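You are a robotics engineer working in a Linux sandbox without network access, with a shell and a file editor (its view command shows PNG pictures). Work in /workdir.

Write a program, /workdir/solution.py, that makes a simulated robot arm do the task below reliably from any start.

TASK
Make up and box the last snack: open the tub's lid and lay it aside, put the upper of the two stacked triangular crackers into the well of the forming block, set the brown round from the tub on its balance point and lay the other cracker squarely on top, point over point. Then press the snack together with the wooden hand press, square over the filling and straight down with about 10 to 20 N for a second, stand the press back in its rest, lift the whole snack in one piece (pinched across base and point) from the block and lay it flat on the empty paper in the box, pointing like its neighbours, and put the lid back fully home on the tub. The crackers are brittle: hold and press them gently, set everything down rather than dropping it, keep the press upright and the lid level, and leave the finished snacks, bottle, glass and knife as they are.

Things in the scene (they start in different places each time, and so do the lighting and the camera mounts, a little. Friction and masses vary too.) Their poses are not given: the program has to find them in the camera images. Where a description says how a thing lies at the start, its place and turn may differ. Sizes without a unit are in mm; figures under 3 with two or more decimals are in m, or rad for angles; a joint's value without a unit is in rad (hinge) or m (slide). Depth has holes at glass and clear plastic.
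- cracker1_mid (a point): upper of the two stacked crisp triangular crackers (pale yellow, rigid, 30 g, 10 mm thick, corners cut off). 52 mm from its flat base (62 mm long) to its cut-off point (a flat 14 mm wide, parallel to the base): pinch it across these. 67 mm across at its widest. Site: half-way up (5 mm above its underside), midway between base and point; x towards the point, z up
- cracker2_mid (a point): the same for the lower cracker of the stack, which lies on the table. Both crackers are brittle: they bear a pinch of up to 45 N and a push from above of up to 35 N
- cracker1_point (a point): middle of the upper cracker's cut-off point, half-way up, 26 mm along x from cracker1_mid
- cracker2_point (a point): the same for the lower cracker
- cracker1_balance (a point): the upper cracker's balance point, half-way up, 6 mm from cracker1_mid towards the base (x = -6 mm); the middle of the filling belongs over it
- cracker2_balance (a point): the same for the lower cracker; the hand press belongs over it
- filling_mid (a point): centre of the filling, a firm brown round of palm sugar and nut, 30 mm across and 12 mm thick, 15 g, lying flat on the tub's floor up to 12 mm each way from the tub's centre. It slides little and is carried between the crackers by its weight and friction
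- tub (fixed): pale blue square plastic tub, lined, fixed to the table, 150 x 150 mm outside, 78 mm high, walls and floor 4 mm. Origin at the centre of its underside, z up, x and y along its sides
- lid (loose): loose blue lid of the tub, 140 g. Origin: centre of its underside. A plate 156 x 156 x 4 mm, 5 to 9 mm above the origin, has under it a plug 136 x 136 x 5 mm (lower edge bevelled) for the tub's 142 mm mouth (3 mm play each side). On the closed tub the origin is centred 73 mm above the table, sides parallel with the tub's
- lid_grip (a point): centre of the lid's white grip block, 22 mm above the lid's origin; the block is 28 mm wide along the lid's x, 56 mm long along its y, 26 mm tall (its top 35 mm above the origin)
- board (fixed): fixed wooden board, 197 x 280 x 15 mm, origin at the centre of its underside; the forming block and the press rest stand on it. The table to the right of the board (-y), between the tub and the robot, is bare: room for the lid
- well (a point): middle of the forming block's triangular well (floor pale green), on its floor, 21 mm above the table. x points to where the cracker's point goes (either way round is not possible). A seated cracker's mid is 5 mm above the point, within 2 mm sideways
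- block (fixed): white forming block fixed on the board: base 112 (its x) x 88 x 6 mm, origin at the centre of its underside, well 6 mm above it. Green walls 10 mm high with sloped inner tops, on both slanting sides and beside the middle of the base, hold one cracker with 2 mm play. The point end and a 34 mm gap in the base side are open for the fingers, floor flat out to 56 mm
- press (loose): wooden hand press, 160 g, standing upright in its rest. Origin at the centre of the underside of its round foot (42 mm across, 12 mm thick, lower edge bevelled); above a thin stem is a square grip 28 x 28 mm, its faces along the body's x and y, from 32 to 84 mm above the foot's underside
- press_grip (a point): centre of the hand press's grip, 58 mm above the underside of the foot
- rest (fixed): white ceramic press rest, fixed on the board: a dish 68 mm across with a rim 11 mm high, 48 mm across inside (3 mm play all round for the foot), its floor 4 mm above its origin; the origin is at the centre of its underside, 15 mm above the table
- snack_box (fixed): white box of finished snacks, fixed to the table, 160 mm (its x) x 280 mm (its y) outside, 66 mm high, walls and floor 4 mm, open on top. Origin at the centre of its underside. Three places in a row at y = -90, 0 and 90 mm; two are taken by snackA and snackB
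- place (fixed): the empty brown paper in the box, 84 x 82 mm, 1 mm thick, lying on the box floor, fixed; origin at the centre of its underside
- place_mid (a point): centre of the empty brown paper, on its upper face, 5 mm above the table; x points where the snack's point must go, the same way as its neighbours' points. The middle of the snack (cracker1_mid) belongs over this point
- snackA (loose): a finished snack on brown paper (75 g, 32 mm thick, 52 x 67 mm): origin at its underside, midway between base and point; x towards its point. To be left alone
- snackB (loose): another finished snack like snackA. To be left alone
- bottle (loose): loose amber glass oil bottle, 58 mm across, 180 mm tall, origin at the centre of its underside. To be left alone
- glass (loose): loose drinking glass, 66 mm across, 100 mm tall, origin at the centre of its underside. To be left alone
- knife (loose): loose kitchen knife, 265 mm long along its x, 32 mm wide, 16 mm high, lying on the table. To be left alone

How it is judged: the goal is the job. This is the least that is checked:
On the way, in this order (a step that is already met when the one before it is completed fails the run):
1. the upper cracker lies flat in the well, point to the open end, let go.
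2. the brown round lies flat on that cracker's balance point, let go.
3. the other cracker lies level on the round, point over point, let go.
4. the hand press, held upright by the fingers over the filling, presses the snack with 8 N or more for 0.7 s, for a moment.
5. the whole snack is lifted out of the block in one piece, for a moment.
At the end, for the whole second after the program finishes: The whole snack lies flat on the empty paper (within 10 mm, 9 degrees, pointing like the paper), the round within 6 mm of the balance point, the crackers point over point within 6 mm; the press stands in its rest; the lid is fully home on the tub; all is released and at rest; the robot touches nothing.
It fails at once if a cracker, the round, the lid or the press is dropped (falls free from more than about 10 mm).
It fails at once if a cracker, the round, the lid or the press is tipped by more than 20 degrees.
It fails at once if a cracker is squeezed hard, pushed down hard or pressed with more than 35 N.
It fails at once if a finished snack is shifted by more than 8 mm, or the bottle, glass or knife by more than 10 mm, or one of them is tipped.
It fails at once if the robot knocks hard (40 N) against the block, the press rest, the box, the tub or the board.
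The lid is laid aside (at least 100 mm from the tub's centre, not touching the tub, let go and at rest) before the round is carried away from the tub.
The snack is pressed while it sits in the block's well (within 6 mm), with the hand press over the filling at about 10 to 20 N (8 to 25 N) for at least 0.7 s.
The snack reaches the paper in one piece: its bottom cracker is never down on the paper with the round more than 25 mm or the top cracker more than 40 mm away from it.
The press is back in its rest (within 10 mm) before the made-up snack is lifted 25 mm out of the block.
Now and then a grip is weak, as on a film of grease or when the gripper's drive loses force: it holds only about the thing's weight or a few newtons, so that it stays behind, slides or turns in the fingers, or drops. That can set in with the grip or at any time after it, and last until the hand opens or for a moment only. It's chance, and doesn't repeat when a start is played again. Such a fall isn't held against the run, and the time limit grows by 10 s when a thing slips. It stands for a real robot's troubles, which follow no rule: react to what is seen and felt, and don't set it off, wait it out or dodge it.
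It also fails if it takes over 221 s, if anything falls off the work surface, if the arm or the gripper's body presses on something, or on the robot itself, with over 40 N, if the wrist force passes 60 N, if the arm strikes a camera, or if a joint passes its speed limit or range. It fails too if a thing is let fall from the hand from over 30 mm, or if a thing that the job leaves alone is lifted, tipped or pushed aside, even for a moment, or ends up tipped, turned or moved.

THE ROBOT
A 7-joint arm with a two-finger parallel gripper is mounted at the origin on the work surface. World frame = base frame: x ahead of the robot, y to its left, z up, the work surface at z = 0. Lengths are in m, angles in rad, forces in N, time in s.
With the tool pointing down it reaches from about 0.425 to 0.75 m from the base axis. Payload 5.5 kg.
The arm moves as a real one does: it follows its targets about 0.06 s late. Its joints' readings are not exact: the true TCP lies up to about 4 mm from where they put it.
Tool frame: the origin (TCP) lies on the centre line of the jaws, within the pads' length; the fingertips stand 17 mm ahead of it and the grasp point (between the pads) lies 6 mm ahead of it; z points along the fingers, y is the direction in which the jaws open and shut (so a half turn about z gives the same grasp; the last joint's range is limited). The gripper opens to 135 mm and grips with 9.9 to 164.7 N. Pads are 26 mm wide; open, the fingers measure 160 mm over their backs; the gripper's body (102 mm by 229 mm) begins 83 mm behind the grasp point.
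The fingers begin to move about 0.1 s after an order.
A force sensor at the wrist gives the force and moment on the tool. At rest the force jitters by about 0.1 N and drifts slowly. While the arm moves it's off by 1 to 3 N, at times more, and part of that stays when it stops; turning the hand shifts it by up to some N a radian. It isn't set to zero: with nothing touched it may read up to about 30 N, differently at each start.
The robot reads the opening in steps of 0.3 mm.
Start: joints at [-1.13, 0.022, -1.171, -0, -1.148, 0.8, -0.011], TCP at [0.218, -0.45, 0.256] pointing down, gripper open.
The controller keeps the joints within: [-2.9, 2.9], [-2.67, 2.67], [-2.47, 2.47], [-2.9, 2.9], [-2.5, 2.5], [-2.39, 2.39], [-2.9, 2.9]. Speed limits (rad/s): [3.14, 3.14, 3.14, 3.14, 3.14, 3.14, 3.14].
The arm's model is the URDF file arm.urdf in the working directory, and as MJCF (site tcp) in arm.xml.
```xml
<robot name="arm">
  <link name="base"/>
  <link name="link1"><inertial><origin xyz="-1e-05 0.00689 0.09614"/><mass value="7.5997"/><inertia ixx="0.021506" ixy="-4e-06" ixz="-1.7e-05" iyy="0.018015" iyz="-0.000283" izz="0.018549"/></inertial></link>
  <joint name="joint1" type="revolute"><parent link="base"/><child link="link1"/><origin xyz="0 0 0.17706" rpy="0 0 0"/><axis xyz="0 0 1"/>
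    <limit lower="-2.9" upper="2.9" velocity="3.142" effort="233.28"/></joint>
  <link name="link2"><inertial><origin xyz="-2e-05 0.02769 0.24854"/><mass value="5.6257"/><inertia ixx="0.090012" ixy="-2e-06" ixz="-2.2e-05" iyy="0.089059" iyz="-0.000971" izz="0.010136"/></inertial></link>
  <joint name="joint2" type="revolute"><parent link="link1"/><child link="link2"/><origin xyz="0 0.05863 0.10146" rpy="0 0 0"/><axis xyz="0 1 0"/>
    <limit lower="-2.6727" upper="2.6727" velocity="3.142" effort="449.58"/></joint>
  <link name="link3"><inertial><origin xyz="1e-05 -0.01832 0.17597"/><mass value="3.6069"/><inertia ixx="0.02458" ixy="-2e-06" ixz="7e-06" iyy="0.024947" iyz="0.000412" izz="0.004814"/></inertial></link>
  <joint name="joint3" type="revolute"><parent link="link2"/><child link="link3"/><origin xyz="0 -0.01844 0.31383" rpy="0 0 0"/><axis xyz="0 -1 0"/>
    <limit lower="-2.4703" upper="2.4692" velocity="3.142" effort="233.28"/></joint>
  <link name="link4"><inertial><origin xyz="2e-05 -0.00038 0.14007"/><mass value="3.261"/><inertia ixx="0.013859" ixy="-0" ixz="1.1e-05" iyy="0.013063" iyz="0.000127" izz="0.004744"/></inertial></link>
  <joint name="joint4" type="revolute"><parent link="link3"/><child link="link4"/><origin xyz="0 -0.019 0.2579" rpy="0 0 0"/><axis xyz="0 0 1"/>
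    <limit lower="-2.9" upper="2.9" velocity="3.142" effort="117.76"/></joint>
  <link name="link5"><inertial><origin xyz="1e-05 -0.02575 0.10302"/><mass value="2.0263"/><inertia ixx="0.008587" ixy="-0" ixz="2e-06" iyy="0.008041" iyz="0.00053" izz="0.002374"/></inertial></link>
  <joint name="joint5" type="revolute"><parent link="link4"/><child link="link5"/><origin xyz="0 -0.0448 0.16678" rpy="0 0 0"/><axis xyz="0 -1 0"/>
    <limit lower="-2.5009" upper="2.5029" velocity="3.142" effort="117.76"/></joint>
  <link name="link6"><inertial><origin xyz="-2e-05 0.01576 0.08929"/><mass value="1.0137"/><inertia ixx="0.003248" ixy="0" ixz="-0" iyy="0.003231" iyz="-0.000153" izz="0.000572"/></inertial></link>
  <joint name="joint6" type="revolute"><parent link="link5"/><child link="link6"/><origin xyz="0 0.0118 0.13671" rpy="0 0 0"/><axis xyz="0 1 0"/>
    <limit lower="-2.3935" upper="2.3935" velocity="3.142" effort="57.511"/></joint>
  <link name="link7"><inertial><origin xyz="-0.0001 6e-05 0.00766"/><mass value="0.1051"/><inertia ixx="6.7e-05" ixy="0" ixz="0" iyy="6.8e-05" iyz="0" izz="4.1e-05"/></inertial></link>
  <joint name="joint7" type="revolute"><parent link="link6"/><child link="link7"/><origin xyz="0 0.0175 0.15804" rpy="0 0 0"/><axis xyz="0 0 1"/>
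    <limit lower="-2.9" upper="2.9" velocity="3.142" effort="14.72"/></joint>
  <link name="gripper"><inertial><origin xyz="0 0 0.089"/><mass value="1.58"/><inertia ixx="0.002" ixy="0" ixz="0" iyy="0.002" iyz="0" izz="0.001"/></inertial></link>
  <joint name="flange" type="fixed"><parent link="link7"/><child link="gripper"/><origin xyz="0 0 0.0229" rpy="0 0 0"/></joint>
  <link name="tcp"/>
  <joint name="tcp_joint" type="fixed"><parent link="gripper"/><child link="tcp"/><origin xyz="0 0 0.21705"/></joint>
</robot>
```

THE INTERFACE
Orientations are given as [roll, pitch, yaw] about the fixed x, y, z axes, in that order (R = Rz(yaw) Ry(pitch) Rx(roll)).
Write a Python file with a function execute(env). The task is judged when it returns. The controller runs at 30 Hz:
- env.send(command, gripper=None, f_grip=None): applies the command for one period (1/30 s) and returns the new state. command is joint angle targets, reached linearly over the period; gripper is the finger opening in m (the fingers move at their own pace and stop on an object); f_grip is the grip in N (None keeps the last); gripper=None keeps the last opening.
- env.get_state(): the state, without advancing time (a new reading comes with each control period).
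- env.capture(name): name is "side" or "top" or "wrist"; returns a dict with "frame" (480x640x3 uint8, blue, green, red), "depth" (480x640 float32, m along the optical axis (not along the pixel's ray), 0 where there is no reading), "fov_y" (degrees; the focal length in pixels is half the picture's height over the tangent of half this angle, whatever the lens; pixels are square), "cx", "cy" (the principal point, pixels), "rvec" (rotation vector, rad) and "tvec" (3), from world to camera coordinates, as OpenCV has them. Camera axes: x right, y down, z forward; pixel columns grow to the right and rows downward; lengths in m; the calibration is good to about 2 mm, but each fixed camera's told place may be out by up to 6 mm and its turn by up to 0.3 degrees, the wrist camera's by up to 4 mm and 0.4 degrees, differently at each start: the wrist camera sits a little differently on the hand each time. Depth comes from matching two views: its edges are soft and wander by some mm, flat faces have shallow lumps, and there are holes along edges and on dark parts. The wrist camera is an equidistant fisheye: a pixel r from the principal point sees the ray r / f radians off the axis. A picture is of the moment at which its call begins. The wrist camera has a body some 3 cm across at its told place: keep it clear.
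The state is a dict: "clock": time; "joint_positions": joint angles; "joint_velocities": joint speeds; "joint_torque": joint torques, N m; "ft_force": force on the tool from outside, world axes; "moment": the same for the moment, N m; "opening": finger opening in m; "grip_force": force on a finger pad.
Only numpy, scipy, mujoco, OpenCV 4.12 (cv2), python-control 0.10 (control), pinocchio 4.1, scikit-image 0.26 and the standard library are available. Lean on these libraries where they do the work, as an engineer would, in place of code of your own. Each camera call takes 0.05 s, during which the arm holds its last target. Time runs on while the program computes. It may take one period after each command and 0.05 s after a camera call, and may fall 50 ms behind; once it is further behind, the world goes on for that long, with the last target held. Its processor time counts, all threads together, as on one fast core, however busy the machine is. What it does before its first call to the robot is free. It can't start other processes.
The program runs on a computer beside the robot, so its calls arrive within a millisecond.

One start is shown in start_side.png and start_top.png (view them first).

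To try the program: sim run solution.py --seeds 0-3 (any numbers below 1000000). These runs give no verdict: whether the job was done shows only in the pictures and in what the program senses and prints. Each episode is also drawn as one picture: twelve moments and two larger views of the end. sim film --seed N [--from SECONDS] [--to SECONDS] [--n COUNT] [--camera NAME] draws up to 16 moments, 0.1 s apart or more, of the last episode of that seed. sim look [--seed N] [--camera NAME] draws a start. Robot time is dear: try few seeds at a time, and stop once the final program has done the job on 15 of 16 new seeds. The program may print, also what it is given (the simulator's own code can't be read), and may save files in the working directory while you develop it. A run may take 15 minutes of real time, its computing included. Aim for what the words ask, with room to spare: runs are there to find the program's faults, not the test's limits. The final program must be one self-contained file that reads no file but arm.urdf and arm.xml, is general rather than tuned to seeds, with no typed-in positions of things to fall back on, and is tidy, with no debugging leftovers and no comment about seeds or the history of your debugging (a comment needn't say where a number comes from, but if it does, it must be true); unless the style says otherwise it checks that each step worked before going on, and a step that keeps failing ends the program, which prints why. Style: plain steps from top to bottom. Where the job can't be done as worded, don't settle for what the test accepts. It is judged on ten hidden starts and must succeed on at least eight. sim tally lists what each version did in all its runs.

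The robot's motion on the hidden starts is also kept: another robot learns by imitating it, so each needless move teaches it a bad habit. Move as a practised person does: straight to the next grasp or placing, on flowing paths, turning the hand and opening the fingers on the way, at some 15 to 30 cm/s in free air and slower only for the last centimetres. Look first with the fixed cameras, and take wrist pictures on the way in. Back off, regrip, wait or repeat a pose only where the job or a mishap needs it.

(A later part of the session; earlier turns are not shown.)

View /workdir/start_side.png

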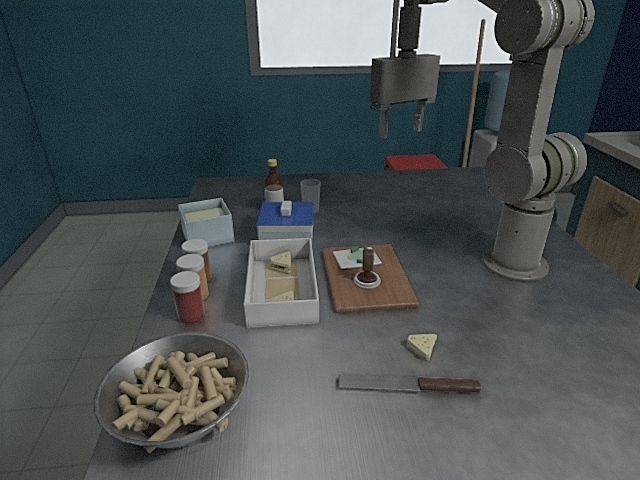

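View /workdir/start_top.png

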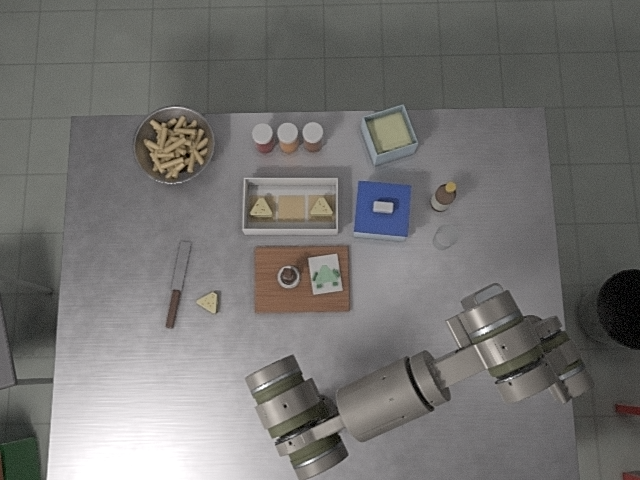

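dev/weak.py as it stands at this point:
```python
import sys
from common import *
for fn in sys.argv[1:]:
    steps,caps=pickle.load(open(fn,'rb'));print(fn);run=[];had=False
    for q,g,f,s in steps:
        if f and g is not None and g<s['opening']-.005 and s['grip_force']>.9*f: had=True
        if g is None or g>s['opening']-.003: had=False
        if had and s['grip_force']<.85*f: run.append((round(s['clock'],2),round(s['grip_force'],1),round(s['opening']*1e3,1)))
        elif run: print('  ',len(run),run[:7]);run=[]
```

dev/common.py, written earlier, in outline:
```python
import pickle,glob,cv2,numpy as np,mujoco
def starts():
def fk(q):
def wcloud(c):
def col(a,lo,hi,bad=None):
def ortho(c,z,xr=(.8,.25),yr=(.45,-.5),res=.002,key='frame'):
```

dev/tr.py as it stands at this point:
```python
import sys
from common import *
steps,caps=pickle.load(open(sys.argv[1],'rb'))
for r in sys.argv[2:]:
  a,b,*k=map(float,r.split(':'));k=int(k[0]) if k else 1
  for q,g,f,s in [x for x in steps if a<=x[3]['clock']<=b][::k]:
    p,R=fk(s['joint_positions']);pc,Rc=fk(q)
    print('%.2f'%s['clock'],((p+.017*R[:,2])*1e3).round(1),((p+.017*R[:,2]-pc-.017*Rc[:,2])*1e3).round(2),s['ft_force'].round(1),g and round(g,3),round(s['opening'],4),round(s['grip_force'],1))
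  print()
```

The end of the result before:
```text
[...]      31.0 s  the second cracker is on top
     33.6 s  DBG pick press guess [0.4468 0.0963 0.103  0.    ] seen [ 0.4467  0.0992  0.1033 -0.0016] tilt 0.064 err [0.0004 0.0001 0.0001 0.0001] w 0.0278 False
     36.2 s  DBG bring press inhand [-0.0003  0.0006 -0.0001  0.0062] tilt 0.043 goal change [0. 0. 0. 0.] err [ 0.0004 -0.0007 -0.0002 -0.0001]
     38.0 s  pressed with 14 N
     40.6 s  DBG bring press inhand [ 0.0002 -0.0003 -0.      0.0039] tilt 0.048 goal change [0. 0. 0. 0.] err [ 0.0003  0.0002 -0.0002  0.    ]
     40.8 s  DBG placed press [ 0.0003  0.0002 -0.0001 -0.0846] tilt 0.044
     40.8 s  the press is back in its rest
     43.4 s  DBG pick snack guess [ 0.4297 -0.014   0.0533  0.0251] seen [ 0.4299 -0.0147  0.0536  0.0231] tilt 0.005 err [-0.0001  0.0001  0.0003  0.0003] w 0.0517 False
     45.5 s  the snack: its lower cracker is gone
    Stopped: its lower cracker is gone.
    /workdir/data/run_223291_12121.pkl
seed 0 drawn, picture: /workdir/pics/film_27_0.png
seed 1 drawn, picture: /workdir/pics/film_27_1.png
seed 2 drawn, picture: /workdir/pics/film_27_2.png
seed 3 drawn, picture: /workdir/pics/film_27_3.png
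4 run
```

```bash
cd /workdir; python dev/weak.py data/run_223*; cat > dev/v11.py <<'E'
from common import *
o=[]
for f in ('223281_12117','223296_12119','223291_12121'):
    steps,caps=pickle.load(open('data/run_%s.pkl'%f,'rb'));c=caps[-1][2];z=wcloud(c)[...,2]
    o.append(np.vstack([cv2.resize(x[190:390,220:430],None,fx=3,fy=3) for x in(c['frame'],col(z,0,.11,c['depth']==0))]))
cv2.imwrite('pics/a.png',np.hstack(o))
E
python dev/v11.py
```

View /workdir/pics/a.png

```text
data/run_223281_12117.pkl
data/run_223291_12121.pkl
   8 [(3.84, 14.3, 27.8), (3.88, 5.5, 28.1), (3.91, 4.2, 28.1), (3.94, 3.9, 28.1), (3.98, 3.9, 28.1), (4.01, 3.9, 28.1), (4.04, 3.9, 28.1)]
   13 [(10.99, 5.7, 52.0), (11.03, 2.9, 52.0), (11.06, 2.4, 52.0), (11.09, 2.3, 52.0), (11.12, 2.3, 52.0), (11.16, 2.3, 52.0), (11.19, 2.3, 52.0)]
data/run_223296_12119.pkl
data/run_223310_12115.pkl
   15 [(3.57, 15.4, 27.8), (3.6, 10.6, 27.8), (3.63, 9.7, 28.1), (3.67, 9.5, 28.1), (3.7, 9.5, 28.1), (3.73, 9.4, 28.1), (3.77, 9.4, 28.1)]
   8 [(42.87, 19.4, 51.7), (42.9, 6.1, 52.0), (42.93, 2.7, 52.0), (42.97, 2.1, 52.0), (43.0, 2.0, 52.0), (43.03, 2.0, 52.0), (43.07, 2.0, 52.0)]
```

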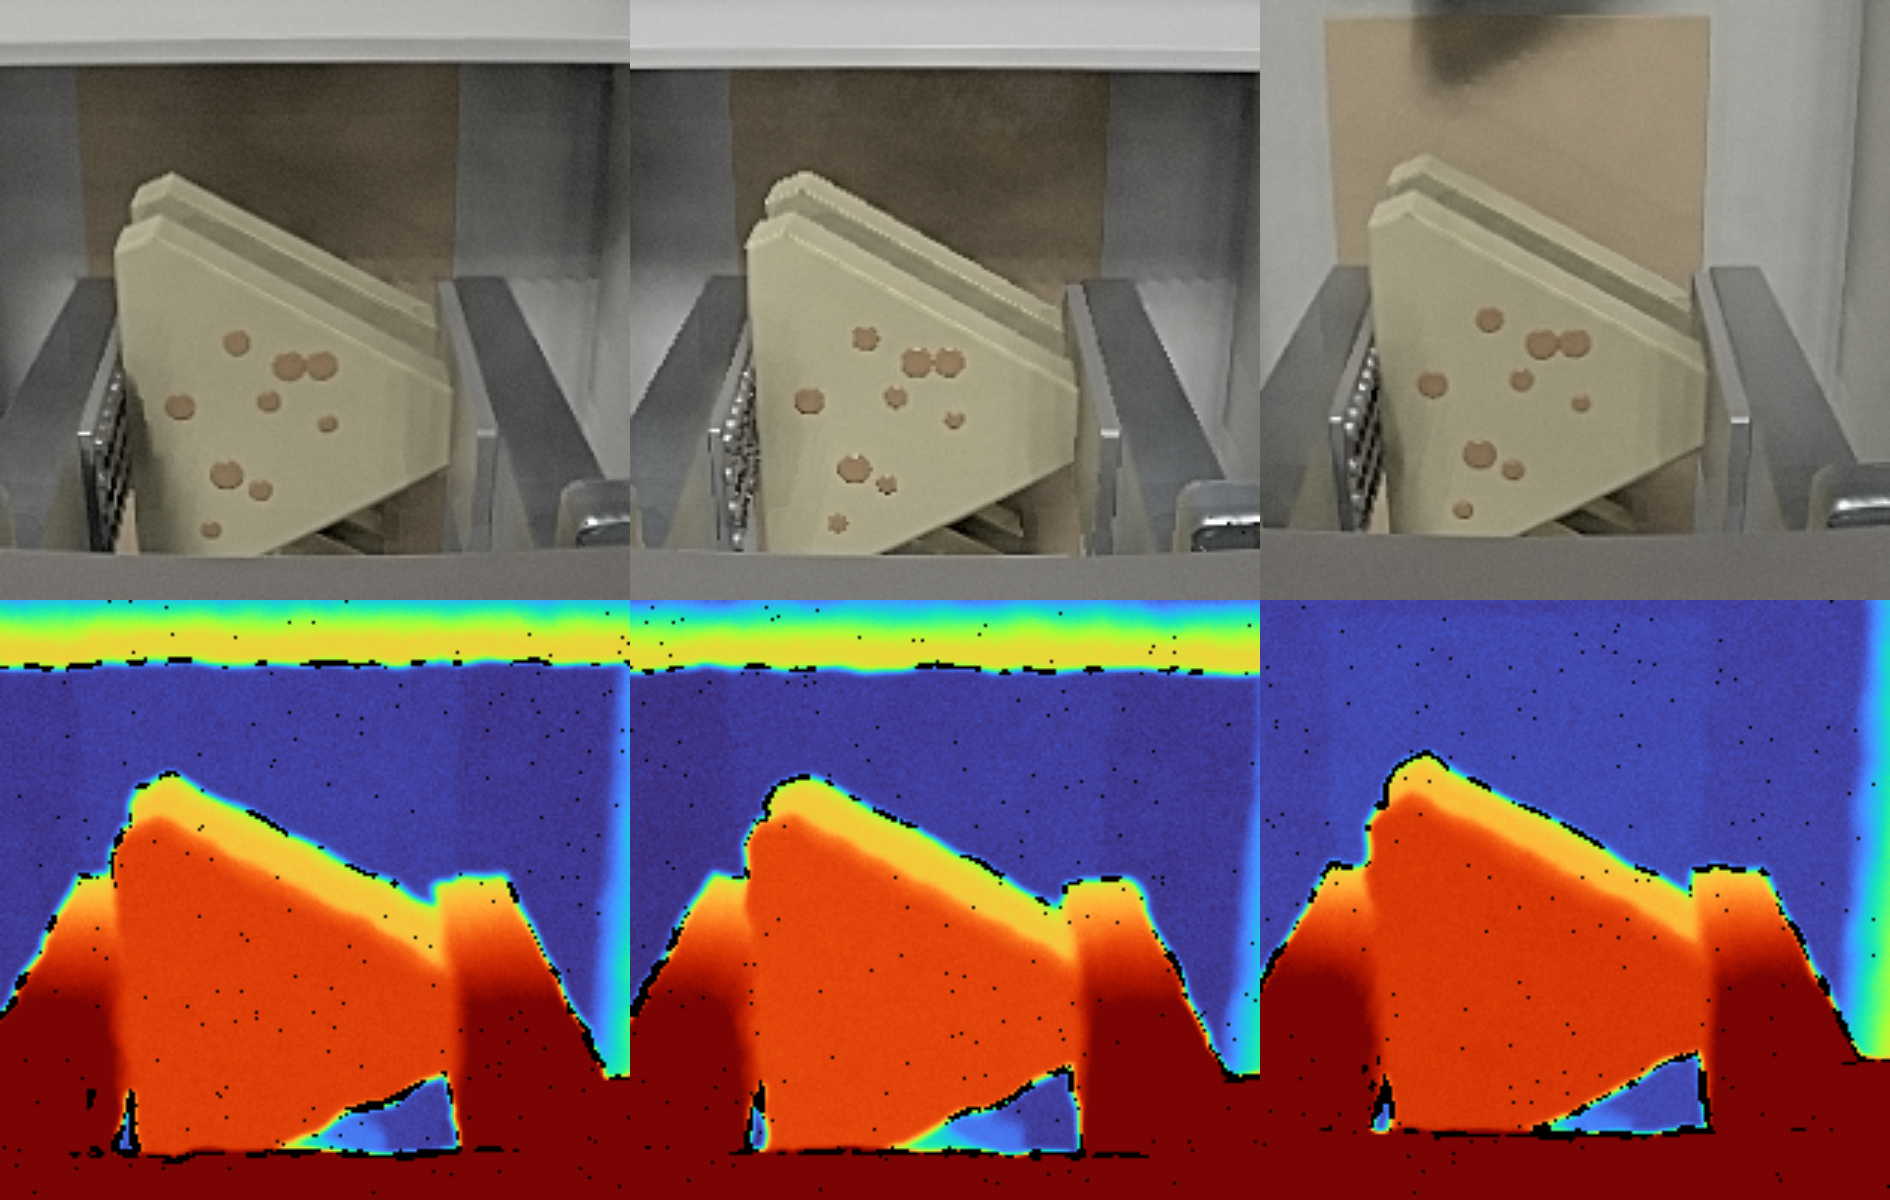

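```bash
cd /workdir; cat > dev/pk.py <<'E'
import sys
from common import *
for fn in sys.argv[1:]:
    steps,caps=pickle.load(open(fn,'rb'))
    t=np.array([s[3]['clock'] for s in steps]);F=np.array([s[3]['ft_force'] for s in steps])
    from scipy.ndimage import median_filter
    d=F-median_filter(F,(150,1),mode='nearest');n=np.linalg.norm(d,axis=1);out=[];i=0
    while i<len(t):
        if n[i]>7:
            j=i
            while j<len(t) and n[j:j+8].max()>7:j+=1
            k=i+n[i:j].argmax();out.append('%.1f-%.1f:%s'%(t[i],t[j-1],d[k].round(0)));i=j
        i+=1
    print(fn[5:],'maxgrip',{f:round(max(s[3]['grip_force'] for s in steps if s[2]==f)) for f in {s[2] for s in steps} if f},*out)
E
python dev/pk.py data/run_223*; python dev/tr.py data/run_223310_12115.pkl 34.8:37.4:2
cat > dev/sp.py <<'E'
import sys
from common import *
steps,caps=pickle.load(open(sys.argv[1],'rb'))
t=np.array([s[3]['clock'] for s in steps]);P=np.array([fk(s[3]['joint_positions'])[0] for s in steps]);v=np.linalg.norm(np.gradient(P,t,axis=0),axis=1)
rows=[]
for a in np.arange(0,t[-1],15):
    im=np.full((300,1800,3),255,'u1');x=(t-a)*120
    for y in(0,.1,.2,.3):cv2.line(im,(0,int(290-y*800)),(1800,int(290-y*800)),(220,220,220))
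    for y,c in((v*800,(0,0,255)),((P[:,2]-.017)*800,(255,0,0)),(np.array([s[3]['opening'] for s in steps])*800,(0,160,0))): cv2.polylines(im,[np.int32(np.c_[x,290-y])],False,c,1)
    for n,s,c in caps: cv2.circle(im,(int((s['clock']-a)*120),10),4,(0,0,0),-1)
    rows.append(im)
cv2.imwrite('pics/a.png',np.vstack(rows))
E
python dev/sp.py data/run_223310_12115.pkl
```

View /workdir/pics/a.png

```text
run_223281_12117.pkl maxgrip {45: 45, 14: 14, 18: 18, 26: 26, 60: 60} 6.3-6.4:[-5.  4. 28.] 14.0-14.1:[-3.  1.  9.] 20.6-20.6:[-3. -0.  7.] 27.4-27.5:[-3.  1.  8.] 33.5-35.0:[-3.  3. 14.] 40.2-40.4:[-0.  0.  8.]
run_223291_12121.pkl maxgrip {45: 45, 14: 14, 18: 18, 26: 26, 60: 60} 6.4-6.4:[-1.  2. 24.] 17.5-17.6:[-4.  0.  9.] 23.8-24.0:[-4.  0.  9.] 30.8-30.9:[-4.  0.  9.] 36.9-38.2:[-2.  6. 14.] 43.4-43.7:[-1.  1.  9.]
run_223296_12119.pkl maxgrip {45: 45, 14: 14, 18: 18, 26: 26, 60: 60} 5.8-6.0:[-3.  5. 26.] 13.5-13.6:[-4.  0.  9.] 20.3-20.4:[-4. -0.  7.] 26.6-26.7:[-2.  0.  8.] 32.6-34.1:[-3.  0. 14.] 39.5-39.8:[-1. -0.  8.]
run_223310_12115.pkl maxgrip {45: 45, 14: 14, 18: 18, 26: 26, 60: 60} 16.2-16.4:[-4.  0. 10.] 24.1-24.2:[-3. -1.  7.] 29.2-29.3:[-4. -0. 10.] 35.8-37.2:[-5. -0. 31.] 42.6-42.8:[-2.  0.  9.] 52.7-52.7:[-4.  2.  7.]
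34.82 [410.5  77.4 101.5] [0.52 0.25 0.45] [-0.4 -5.5 -3.4] 0.01 0.0278 59.9
34.88 [410.5  77.4 101.1] [0.51 0.26 0.44] [-0.4 -5.5 -3.3] 0.01 0.0278 59.9
34.95 [410.7  77.4 101. ] [ 0.11  0.01 -0.01] [-1.8 -6.7  1.8] 0.01 0.0278 59.9
35.02 [410.7  77.4 101. ] [0.12 0.02 0.01] [-1.8 -6.5  1.3] 0.01 0.0278 59.9
35.08 [410.7  77.4 101. ] [0.12 0.02 0.06] [-1.8 -6.4  1.1] 0.01 0.0278 59.9
35.15 [410.7  77.4 101. ] [0.12 0.01 0.15] [-1.7 -6.3  1.2] 0.01 0.0278 59.9
35.22 [410.7  77.4 101. ] [0.11 0.01 0.28] [-2.  -6.4  1.2] 0.01 0.0278 59.9
35.28 [410.7  77.4 101. ] [0.11 0.02 0.45] [-1.9 -6.3  1.2] 0.01 0.0278 59.9
35.35 [410.7  77.4 101. ] [0.12 0.01 0.66] [-1.8 -6.3  1.1] 0.01 0.0278 59.9
35.42 [411.2  77.7 101.1] [0.58 0.24 0.93] [-0.6 -4.6 -2.6] 0.01 0.0278 59.9
35.48 [411.7  77.9 101.2] [1.12 0.5  1.24] [-0.2 -5.3 -2.7] 0.01 0.0278 59.9
35.55 [411.9  78.  101.2] [1.32 0.6  1.49] [-0.6 -5.3 -3.2] 0.01 0.0278 59.9
35.62 [412.1  78.1 101.2] [1.48 0.64 1.72] [-0.6 -5.3 -3.1] 0.01 0.0278 59.9
35.68 [412.2  78.1 101.2] [1.66 0.67 1.89] [ 0.  -5.4 -2.1] 0.01 0.0278 59.9
35.75 [412.3  78.1 100.9] [1.68 0.66 1.79] [-0.8 -5.8  4.4] 0.01 0.0278 59.9
35.82 [412.3  78.1 100.9] [1.74 0.68 1.95] [-2.9 -5.8 10.6] 0.01 0.0278 59.9
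35.88 [412.3  78.1 100.9] [ 0.01  0.   -0.01] [-3.1 -5.4 11.1] 0.01 0.0278 59.9
35.95 [412.3  78.1 100.9] [-0. -0. -0.] [-3.5 -5.7 11.2] 0.01 0.0278 59.9
36.02 [412.3  78.1 100.9] [-0.  0.  0.] [-3.3 -5.5 11.3] 0.01 0.0278 59.9
36.08 [412.3  78.1 100.9] [ 0.   -0.01  0.  ] [-3.2 -5.8 11.2] 0.01 0.0278 59.9
36.15 [412.3  78.1 100.9] [ 0. -0. -0.] [-3.4 -5.6 11.1] 0.01 0.0278 59.9
36.22 [412.3  78.1 100.9] [ 0.   -0.   -0.01] [-3.4 -5.6 11.1] 0.01 0.0278 59.9
36.28 [412.3  78.1 100.9] [-0.  0. -0.] [-3.4 -5.7 11.1] 0.01 0.0278 59.9
36.35 [412.3  78.1 100.9] [-0.    0.   -0.01] [-3.4 -5.6 11.2] 0.01 0.0278 59.9
36.42 [412.3  78.1 100.9] [-0. -0. -0.] [-3.3 -5.7 11.1] 0.01 0.0278 59.9
36.48 [412.3  78.1 100.9] [-0.    0.01 -0.  ] [-3.4 -5.5 11.2] 0.01 0.0278 59.9
36.55 [412.3  78.1 100.9] [0. 0. 0.] [-3.5 -5.6 11.2] 0.01 0.0278 59.9
36.62 [412.3  78.1 100.9] [ 0.  0. -0.] [-3.5 -5.6 11.2] 0.01 0.0278 59.9
36.68 [412.3  78.1 100.9] [ 0.   -0.01  0.  ] [-3.5 -5.5 11.3] 0.01 0.0278 59.9
36.75 [412.3  78.1 100.9] [0.01 0.   0.  ] [-3.3 -5.7 11.3] 0.01 0.0278 59.9
36.82 [412.3  78.1 100.9] [0. 0. 0.] [-3.3 -5.6 11. ] 0.01 0.0278 59.9
36.88 [412.3  78.1 100.9] [ 0. -0.  0.] [-3.4 -5.7 11.3] 0.01 0.0278 59.9
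36.95 [412.3  78.1 100.9] [-0.01 -0.   -0.02] [-3.6 -5.9 12.2] 0.01 0.0278 59.9
37.02 [412.5  78.2 100.8] [ 0.13  0.14 -0.26] [-4.2 -7.  26.5] 0.01 0.0278 59.9
37.08 [412.5  78.3 100.8] [ 0.17  0.16 -0.66] [-4.7 -7.4 22.5] 0.01 0.0278 59.9
37.15 [412.5  78.3 100.8] [ 0.21  0.17 -1.47] [-4.4 -7.5 14.5] 0.01 0.0278 59.9
37.22 [412.5  78.3 101. ] [ 0.13  0.17 -3.43] [-0.4 -6.5 -2.6] 0.01 0.0278 59.9
37.28 [411.9  78.2 102.6] [-0.44  0.08 -6.05] [-0.7 -5.2 -4.6] 0.01 0.0278 59.9
37.35 [411.5  78.1 107.4] [-0.85  0.02 -7.9 ] [-0.5 -4.4 -4.9] 0.01 0.0278 59.9
```

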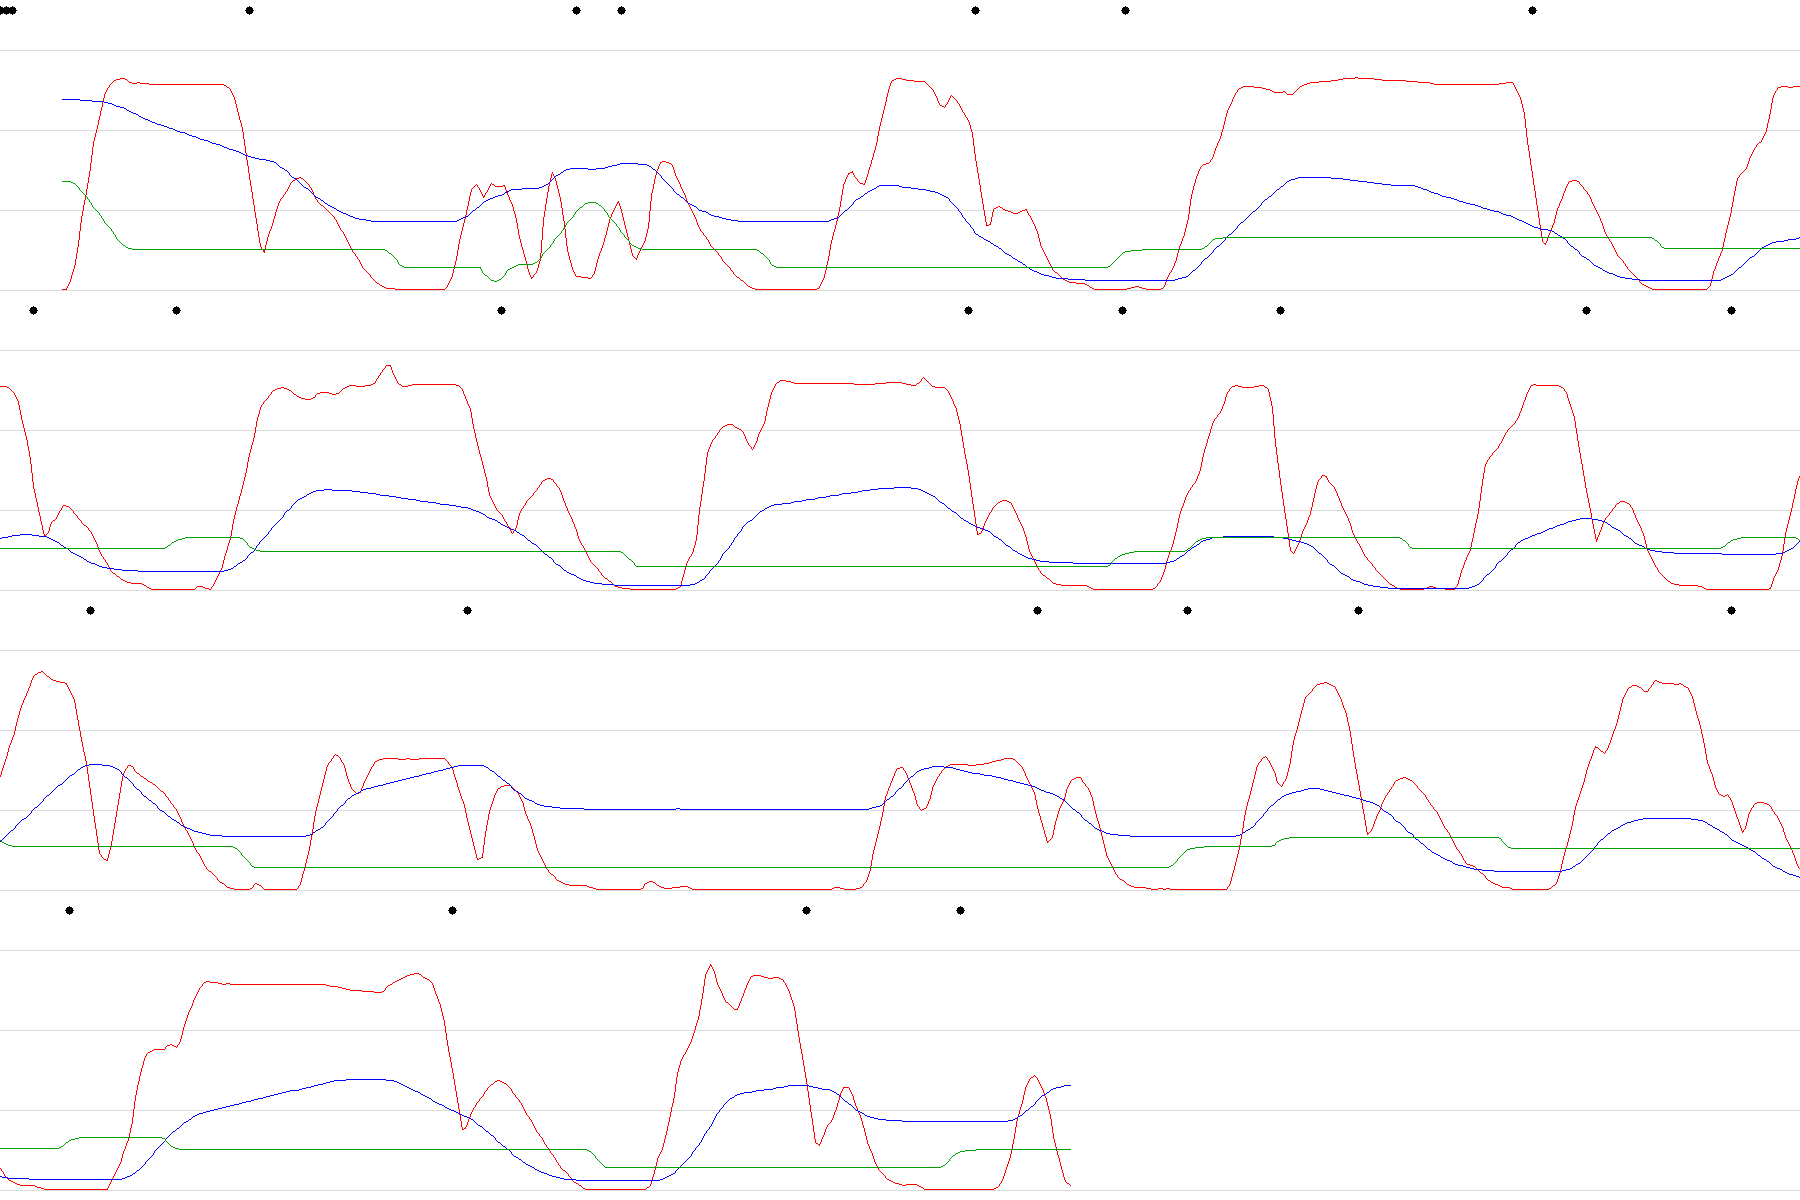

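```bash
cd /workdir; python dev/tr.py data/run_223281_12117.pkl 5.5:6.5;python dev/tr.py data/run_223281_12117.pkl 13.6:14.1 40.0:40.7
```

```text
5.52 [ 331.2 -244.4   48.9] [ 1.07 -0.67  8.2 ] [ 4.1  2.4 -8.3] 0.01 0.0278 45.0
5.55 [ 331.  -244.3   45.1] [ 0.93 -0.58  8.03] [ 5.   4.1 -8.4] 0.01 0.0278 45.0
5.58 [ 331.  -244.4   41.4] [ 0.92 -0.57  7.99] [ 4.5  3.4 -9.2] 0.01 0.0278 45.0
5.62 [ 331.1 -244.5   37.8] [ 0.99 -0.61  7.93] [ 4.6  4.  -9.6] 0.01 0.0278 45.0
5.65 [ 331.2 -244.6   34.3] [ 1.11 -0.71  7.82] [ 4.5  3.4 -9.4] 0.01 0.0278 45.0
5.68 [ 331.3 -244.8   31. ] [ 1.27 -0.83  7.58] [ 5.9  4.  -9.2] 0.01 0.0278 45.0
5.72 [ 331.5 -244.9   28.1] [ 1.4  -0.95  7.18] [ 5.8  2.3 -9.7] 0.01 0.0278 45.0
5.75 [ 331.6 -245.    25.4] [ 1.54 -1.07  6.67] [ 5.1  3.  -9.2] 0.01 0.0278 45.0
5.78 [ 331.7 -245.1   23. ] [ 1.59 -1.12  5.87] [ 5.6  2.3 -9.7] 0.01 0.0278 45.0
5.82 [ 331.6 -245.    20.9] [ 1.49 -1.06  4.94] [  5.5   2.9 -10.1] 0.01 0.0278 45.0
5.85 [ 331.4 -244.9   19.1] [ 1.32 -0.94  4.07] [  5.6   3.1 -10.6] 0.01 0.0278 45.0
5.88 [ 331.2 -244.8   17.6] [ 1.13 -0.81  3.37] [ 5.5  2.6 -9.5] 0.01 0.0278 45.0
5.92 [ 331.  -244.7   16.4] [ 0.95 -0.67  2.78] [ 5.7  2.9 -9.7] 0.01 0.0278 45.0
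5.95 [ 330.9 -244.6   15.5] [ 0.81 -0.56  2.26] [ 6.   3.2 -9.8] 0.01 0.0278 45.0
5.98 [ 330.8 -244.5   14.8] [ 0.7  -0.48  1.84] [ 5.5  3.6 -9.6] 0.01 0.0278 45.0
6.02 [ 330.7 -244.4   14.2] [ 0.61 -0.41  1.5 ] [ 5.2  3.8 -9.9] 0.01 0.0278 45.0
6.05 [ 330.6 -244.3   13.8] [ 0.54 -0.36  1.26] [ 5.2  3.4 -9.8] 0.01 0.0278 45.0
6.08 [ 330.5 -244.3   13.4] [ 0.47 -0.31  1.09] [  5.3   3.9 -10.3] 0.01 0.0278 45.0
6.12 [ 330.5 -244.3   13.1] [ 0.41 -0.26  0.97] [  5.2   3.7 -10.1] 0.01 0.0278 45.0
6.15 [ 330.4 -244.2   12.8] [ 0.37 -0.23  0.87] [ 5.4  3.5 -9.9] 0.01 0.0278 45.0
6.18 [ 330.4 -244.2   12.5] [ 0.32 -0.2   0.78] [ 5.2  3.4 -9.5] 0.01 0.0278 45.0
6.22 [ 330.4 -244.2   12.2] [ 0.29 -0.17  0.7 ] [ 5.3  2.8 -9.8] 0.01 0.0278 45.0
6.25 [ 330.3 -244.1   11.9] [ 0.27 -0.16  0.65] [ 4.9  2.7 -7.8] 0.01 0.0278 45.0
6.28 [ 330.4 -244.2   11.9] [ 0.3  -0.18  0.76] [1.3 4.9 1.4] 0.01 0.0278 45.0
6.32 [ 330.4 -244.2   11.9] [ 0.02 -0.02 -0.  ] [1.6 5.3 2.2] 0.01 0.0278 45.0
6.35 [ 330.4 -244.2   11.9] [ 0.02 -0.01 -0.  ] [1.6 5.6 2.4] 0.05 0.0278 45.0
6.38 [ 330.4 -244.2   11.8] [ 0.02 -0.01 -0.02] [ 0.4  6.5 13.2] 0.05 0.0278 45.0
6.42 [ 330.4 -244.2   11.8] [ 0.01 -0.01 -0.04] [-0.2  7.1 19.4] 0.05 0.0278 45.0
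6.45 [ 330.2 -244.1   11.6] [-0.12  0.1  -0.31] [ 2.5  5.7 -8.6] 0.05 0.0301 0.0
6.48 [ 330.2 -244.1   11.4] [-0.14  0.12 -0.42] [ 4.8  3.6 -8.4] 0.05 0.0347 0.0

13.60 [422.6 -37.1  27.6] [0.59 0.08 2.67] [ 5.1  3.5 -9.2] 0.034 0.0517 18.0
13.63 [422.5 -37.1  26.6] [0.47 0.05 2.19] [ 4.8  3.3 -9.2] 0.034 0.0517 18.0
13.67 [422.4 -37.1  25.9] [0.39 0.04 1.78] [ 5.3  3.5 -8.7] 0.034 0.0517 18.0
13.70 [422.4 -37.1  25.4] [0.34 0.02 1.46] [ 5.3  3.4 -8.7] 0.034 0.0517 18.0
13.73 [422.3 -37.1  24.9] [0.3  0.01 1.22] [ 5.3  3.7 -8.4] 0.034 0.0517 18.0
13.77 [422.3 -37.1  24.6] [0.26 0.01 1.07] [ 5.2  3.6 -8.2] 0.034 0.0517 18.0
13.80 [422.3 -37.1  24.3] [0.23 0.01 0.95] [ 5.   3.1 -8.2] 0.034 0.0517 18.0
13.83 [422.2 -37.1  24. ] [0.19 0.   0.85] [ 4.8  3.3 -8.5] 0.034 0.0517 18.0
13.87 [422.2 -37.1  23.7] [0.17 0.01 0.77] [ 4.8  3.6 -8.1] 0.034 0.0517 18.0
13.90 [422.2 -37.1  23.4] [0.14 0.01 0.7 ] [ 4.8  3.6 -8. ] 0.034 0.0517 18.0
13.93 [422.2 -37.1  23.2] [0.15 0.02 0.68] [ 3.9  5.2 -2.3] 0.034 0.0517 18.0
13.97 [422.2 -37.1  23.2] [ 0.05 -0.02 -0.01] [1.6 4.7 0.6] 0.034 0.0517 18.0
14.00 [422.3 -37.1  23.2] [ 0.08 -0.02 -0.  ] [ 2.7  4.6 -0.1] 0.066 0.0517 18.0
14.03 [422.3 -37.1  23.2] [ 0.07 -0.02 -0.01] [2.5 4.6 0. ] 0.066 0.0517 18.0
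14.07 [422.3 -37.1  23.2] [ 0.07 -0.02 -0.01] [ 2.5  4.5 -0.1] 0.066 0.0517 18.0
14.10 [422.2 -37.1  23.1] [ 0.04 -0.02 -0.09] [ 3.4  4.  -7.1] 0.066 0.054 0.0

40.00 [422.7 -36.9  23.2] [0.5  0.33 0.46] [ 5.4  3.8 -8.2] 0.034 0.0592 0.0
40.03 [422.7 -36.8  23.2] [0.45 0.33 0.38] [ 5.3  3.9 -8.4] 0.034 0.0536 0.0
40.07 [422.6 -36.8  23.1] [0.44 0.33 0.34] [ 4.8  3.8 -4.2] 0.034 0.0517 25.9
40.10 [422.6 -36.9  23.1] [0.44 0.33 0.34] [ 4.7  3.8 -2.3] 0.034 0.0517 25.9
40.13 [422.6 -36.9  23.1] [0.44 0.33 0.32] [ 4.8  4.  -1.3] 0.034 0.0517 25.9
40.17 [422.6 -36.9  23.1] [0.44 0.33 0.31] [ 5.   4.  -0.6] 0.034 0.0517 25.9
40.20 [422.6 -36.8  23.1] [0.44 0.33 0.26] [ 4.8  4.1 -0.6] 0.034 0.0517 25.9
40.23 [422.6 -36.8  23.1] [0.44 0.33 0.16] [ 4.9  3.9 -0.6] 0.034 0.0517 25.9
40.27 [422.6 -36.8  23.1] [ 0.44  0.34 -0.01] [ 4.6  3.8 -0.6] 0.034 0.0517 25.9
40.30 [422.6 -36.8  23.1] [ 0.44  0.33 -0.26] [ 4.7  3.9 -0.6] 0.034 0.0517 25.9
40.33 [422.6 -36.8  23.1] [ 0.44  0.33 -0.6 ] [ 4.9  3.8 -0.8] 0.034 0.0517 25.9
40.37 [422.6 -36.9  23.1] [ 0.44  0.33 -1.12] [ 4.9  4.  -0.5] 0.034 0.0517 25.9
40.40 [422.6 -36.8  23.1] [ 0.44  0.33 -1.98] [ 4.9  3.9 -0.6] 0.034 0.0517 25.9
40.43 [422.6 -36.8  23.1] [ 0.44  0.33 -3.25] [ 4.7  3.8 -0.5] 0.034 0.0517 25.9
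40.47 [422.5 -36.8  23.2] [ 0.3   0.35 -4.99] [ 8.   3.7 -9. ] 0.034 0.0517 25.9
40.50 [421.7 -36.8  23.5] [-0.52  0.43 -7.01] [  6.2   3.  -10.3] 0.034 0.0517 25.9
40.53 [420.8 -36.7  24.8] [-1.44  0.53 -8.73] [  6.3   3.3 -10. ] 0.034 0.0517 25.9
40.57 [420.1 -36.6  27.1] [ -2.07   0.59 -10.05] [  5.2   3.4 -10.4] 0.034 0.0517 25.9
40.60 [419.8 -36.6  30.2] [ -2.43   0.63 -11.15] [  4.9   3.9 -10.8] 0.034 0.0517 25.9
40.63 [419.6 -36.5  34. ] [ -2.58   0.65 -12.  ] [ 4.7  2.8 -9.4] 0.034 0.0517 25.9
40.67 [419.7 -36.5  38.4] [ -2.67   0.54 -12.62] [  5.6   2.1 -10. ] 0.034 0.0517 25.9
40.70 [419.8 -36.6  43.2] [ -2.88   0.21 -13.08] [ 5.3  1.6 -9.1] 0.034 0.0517 25.9
```

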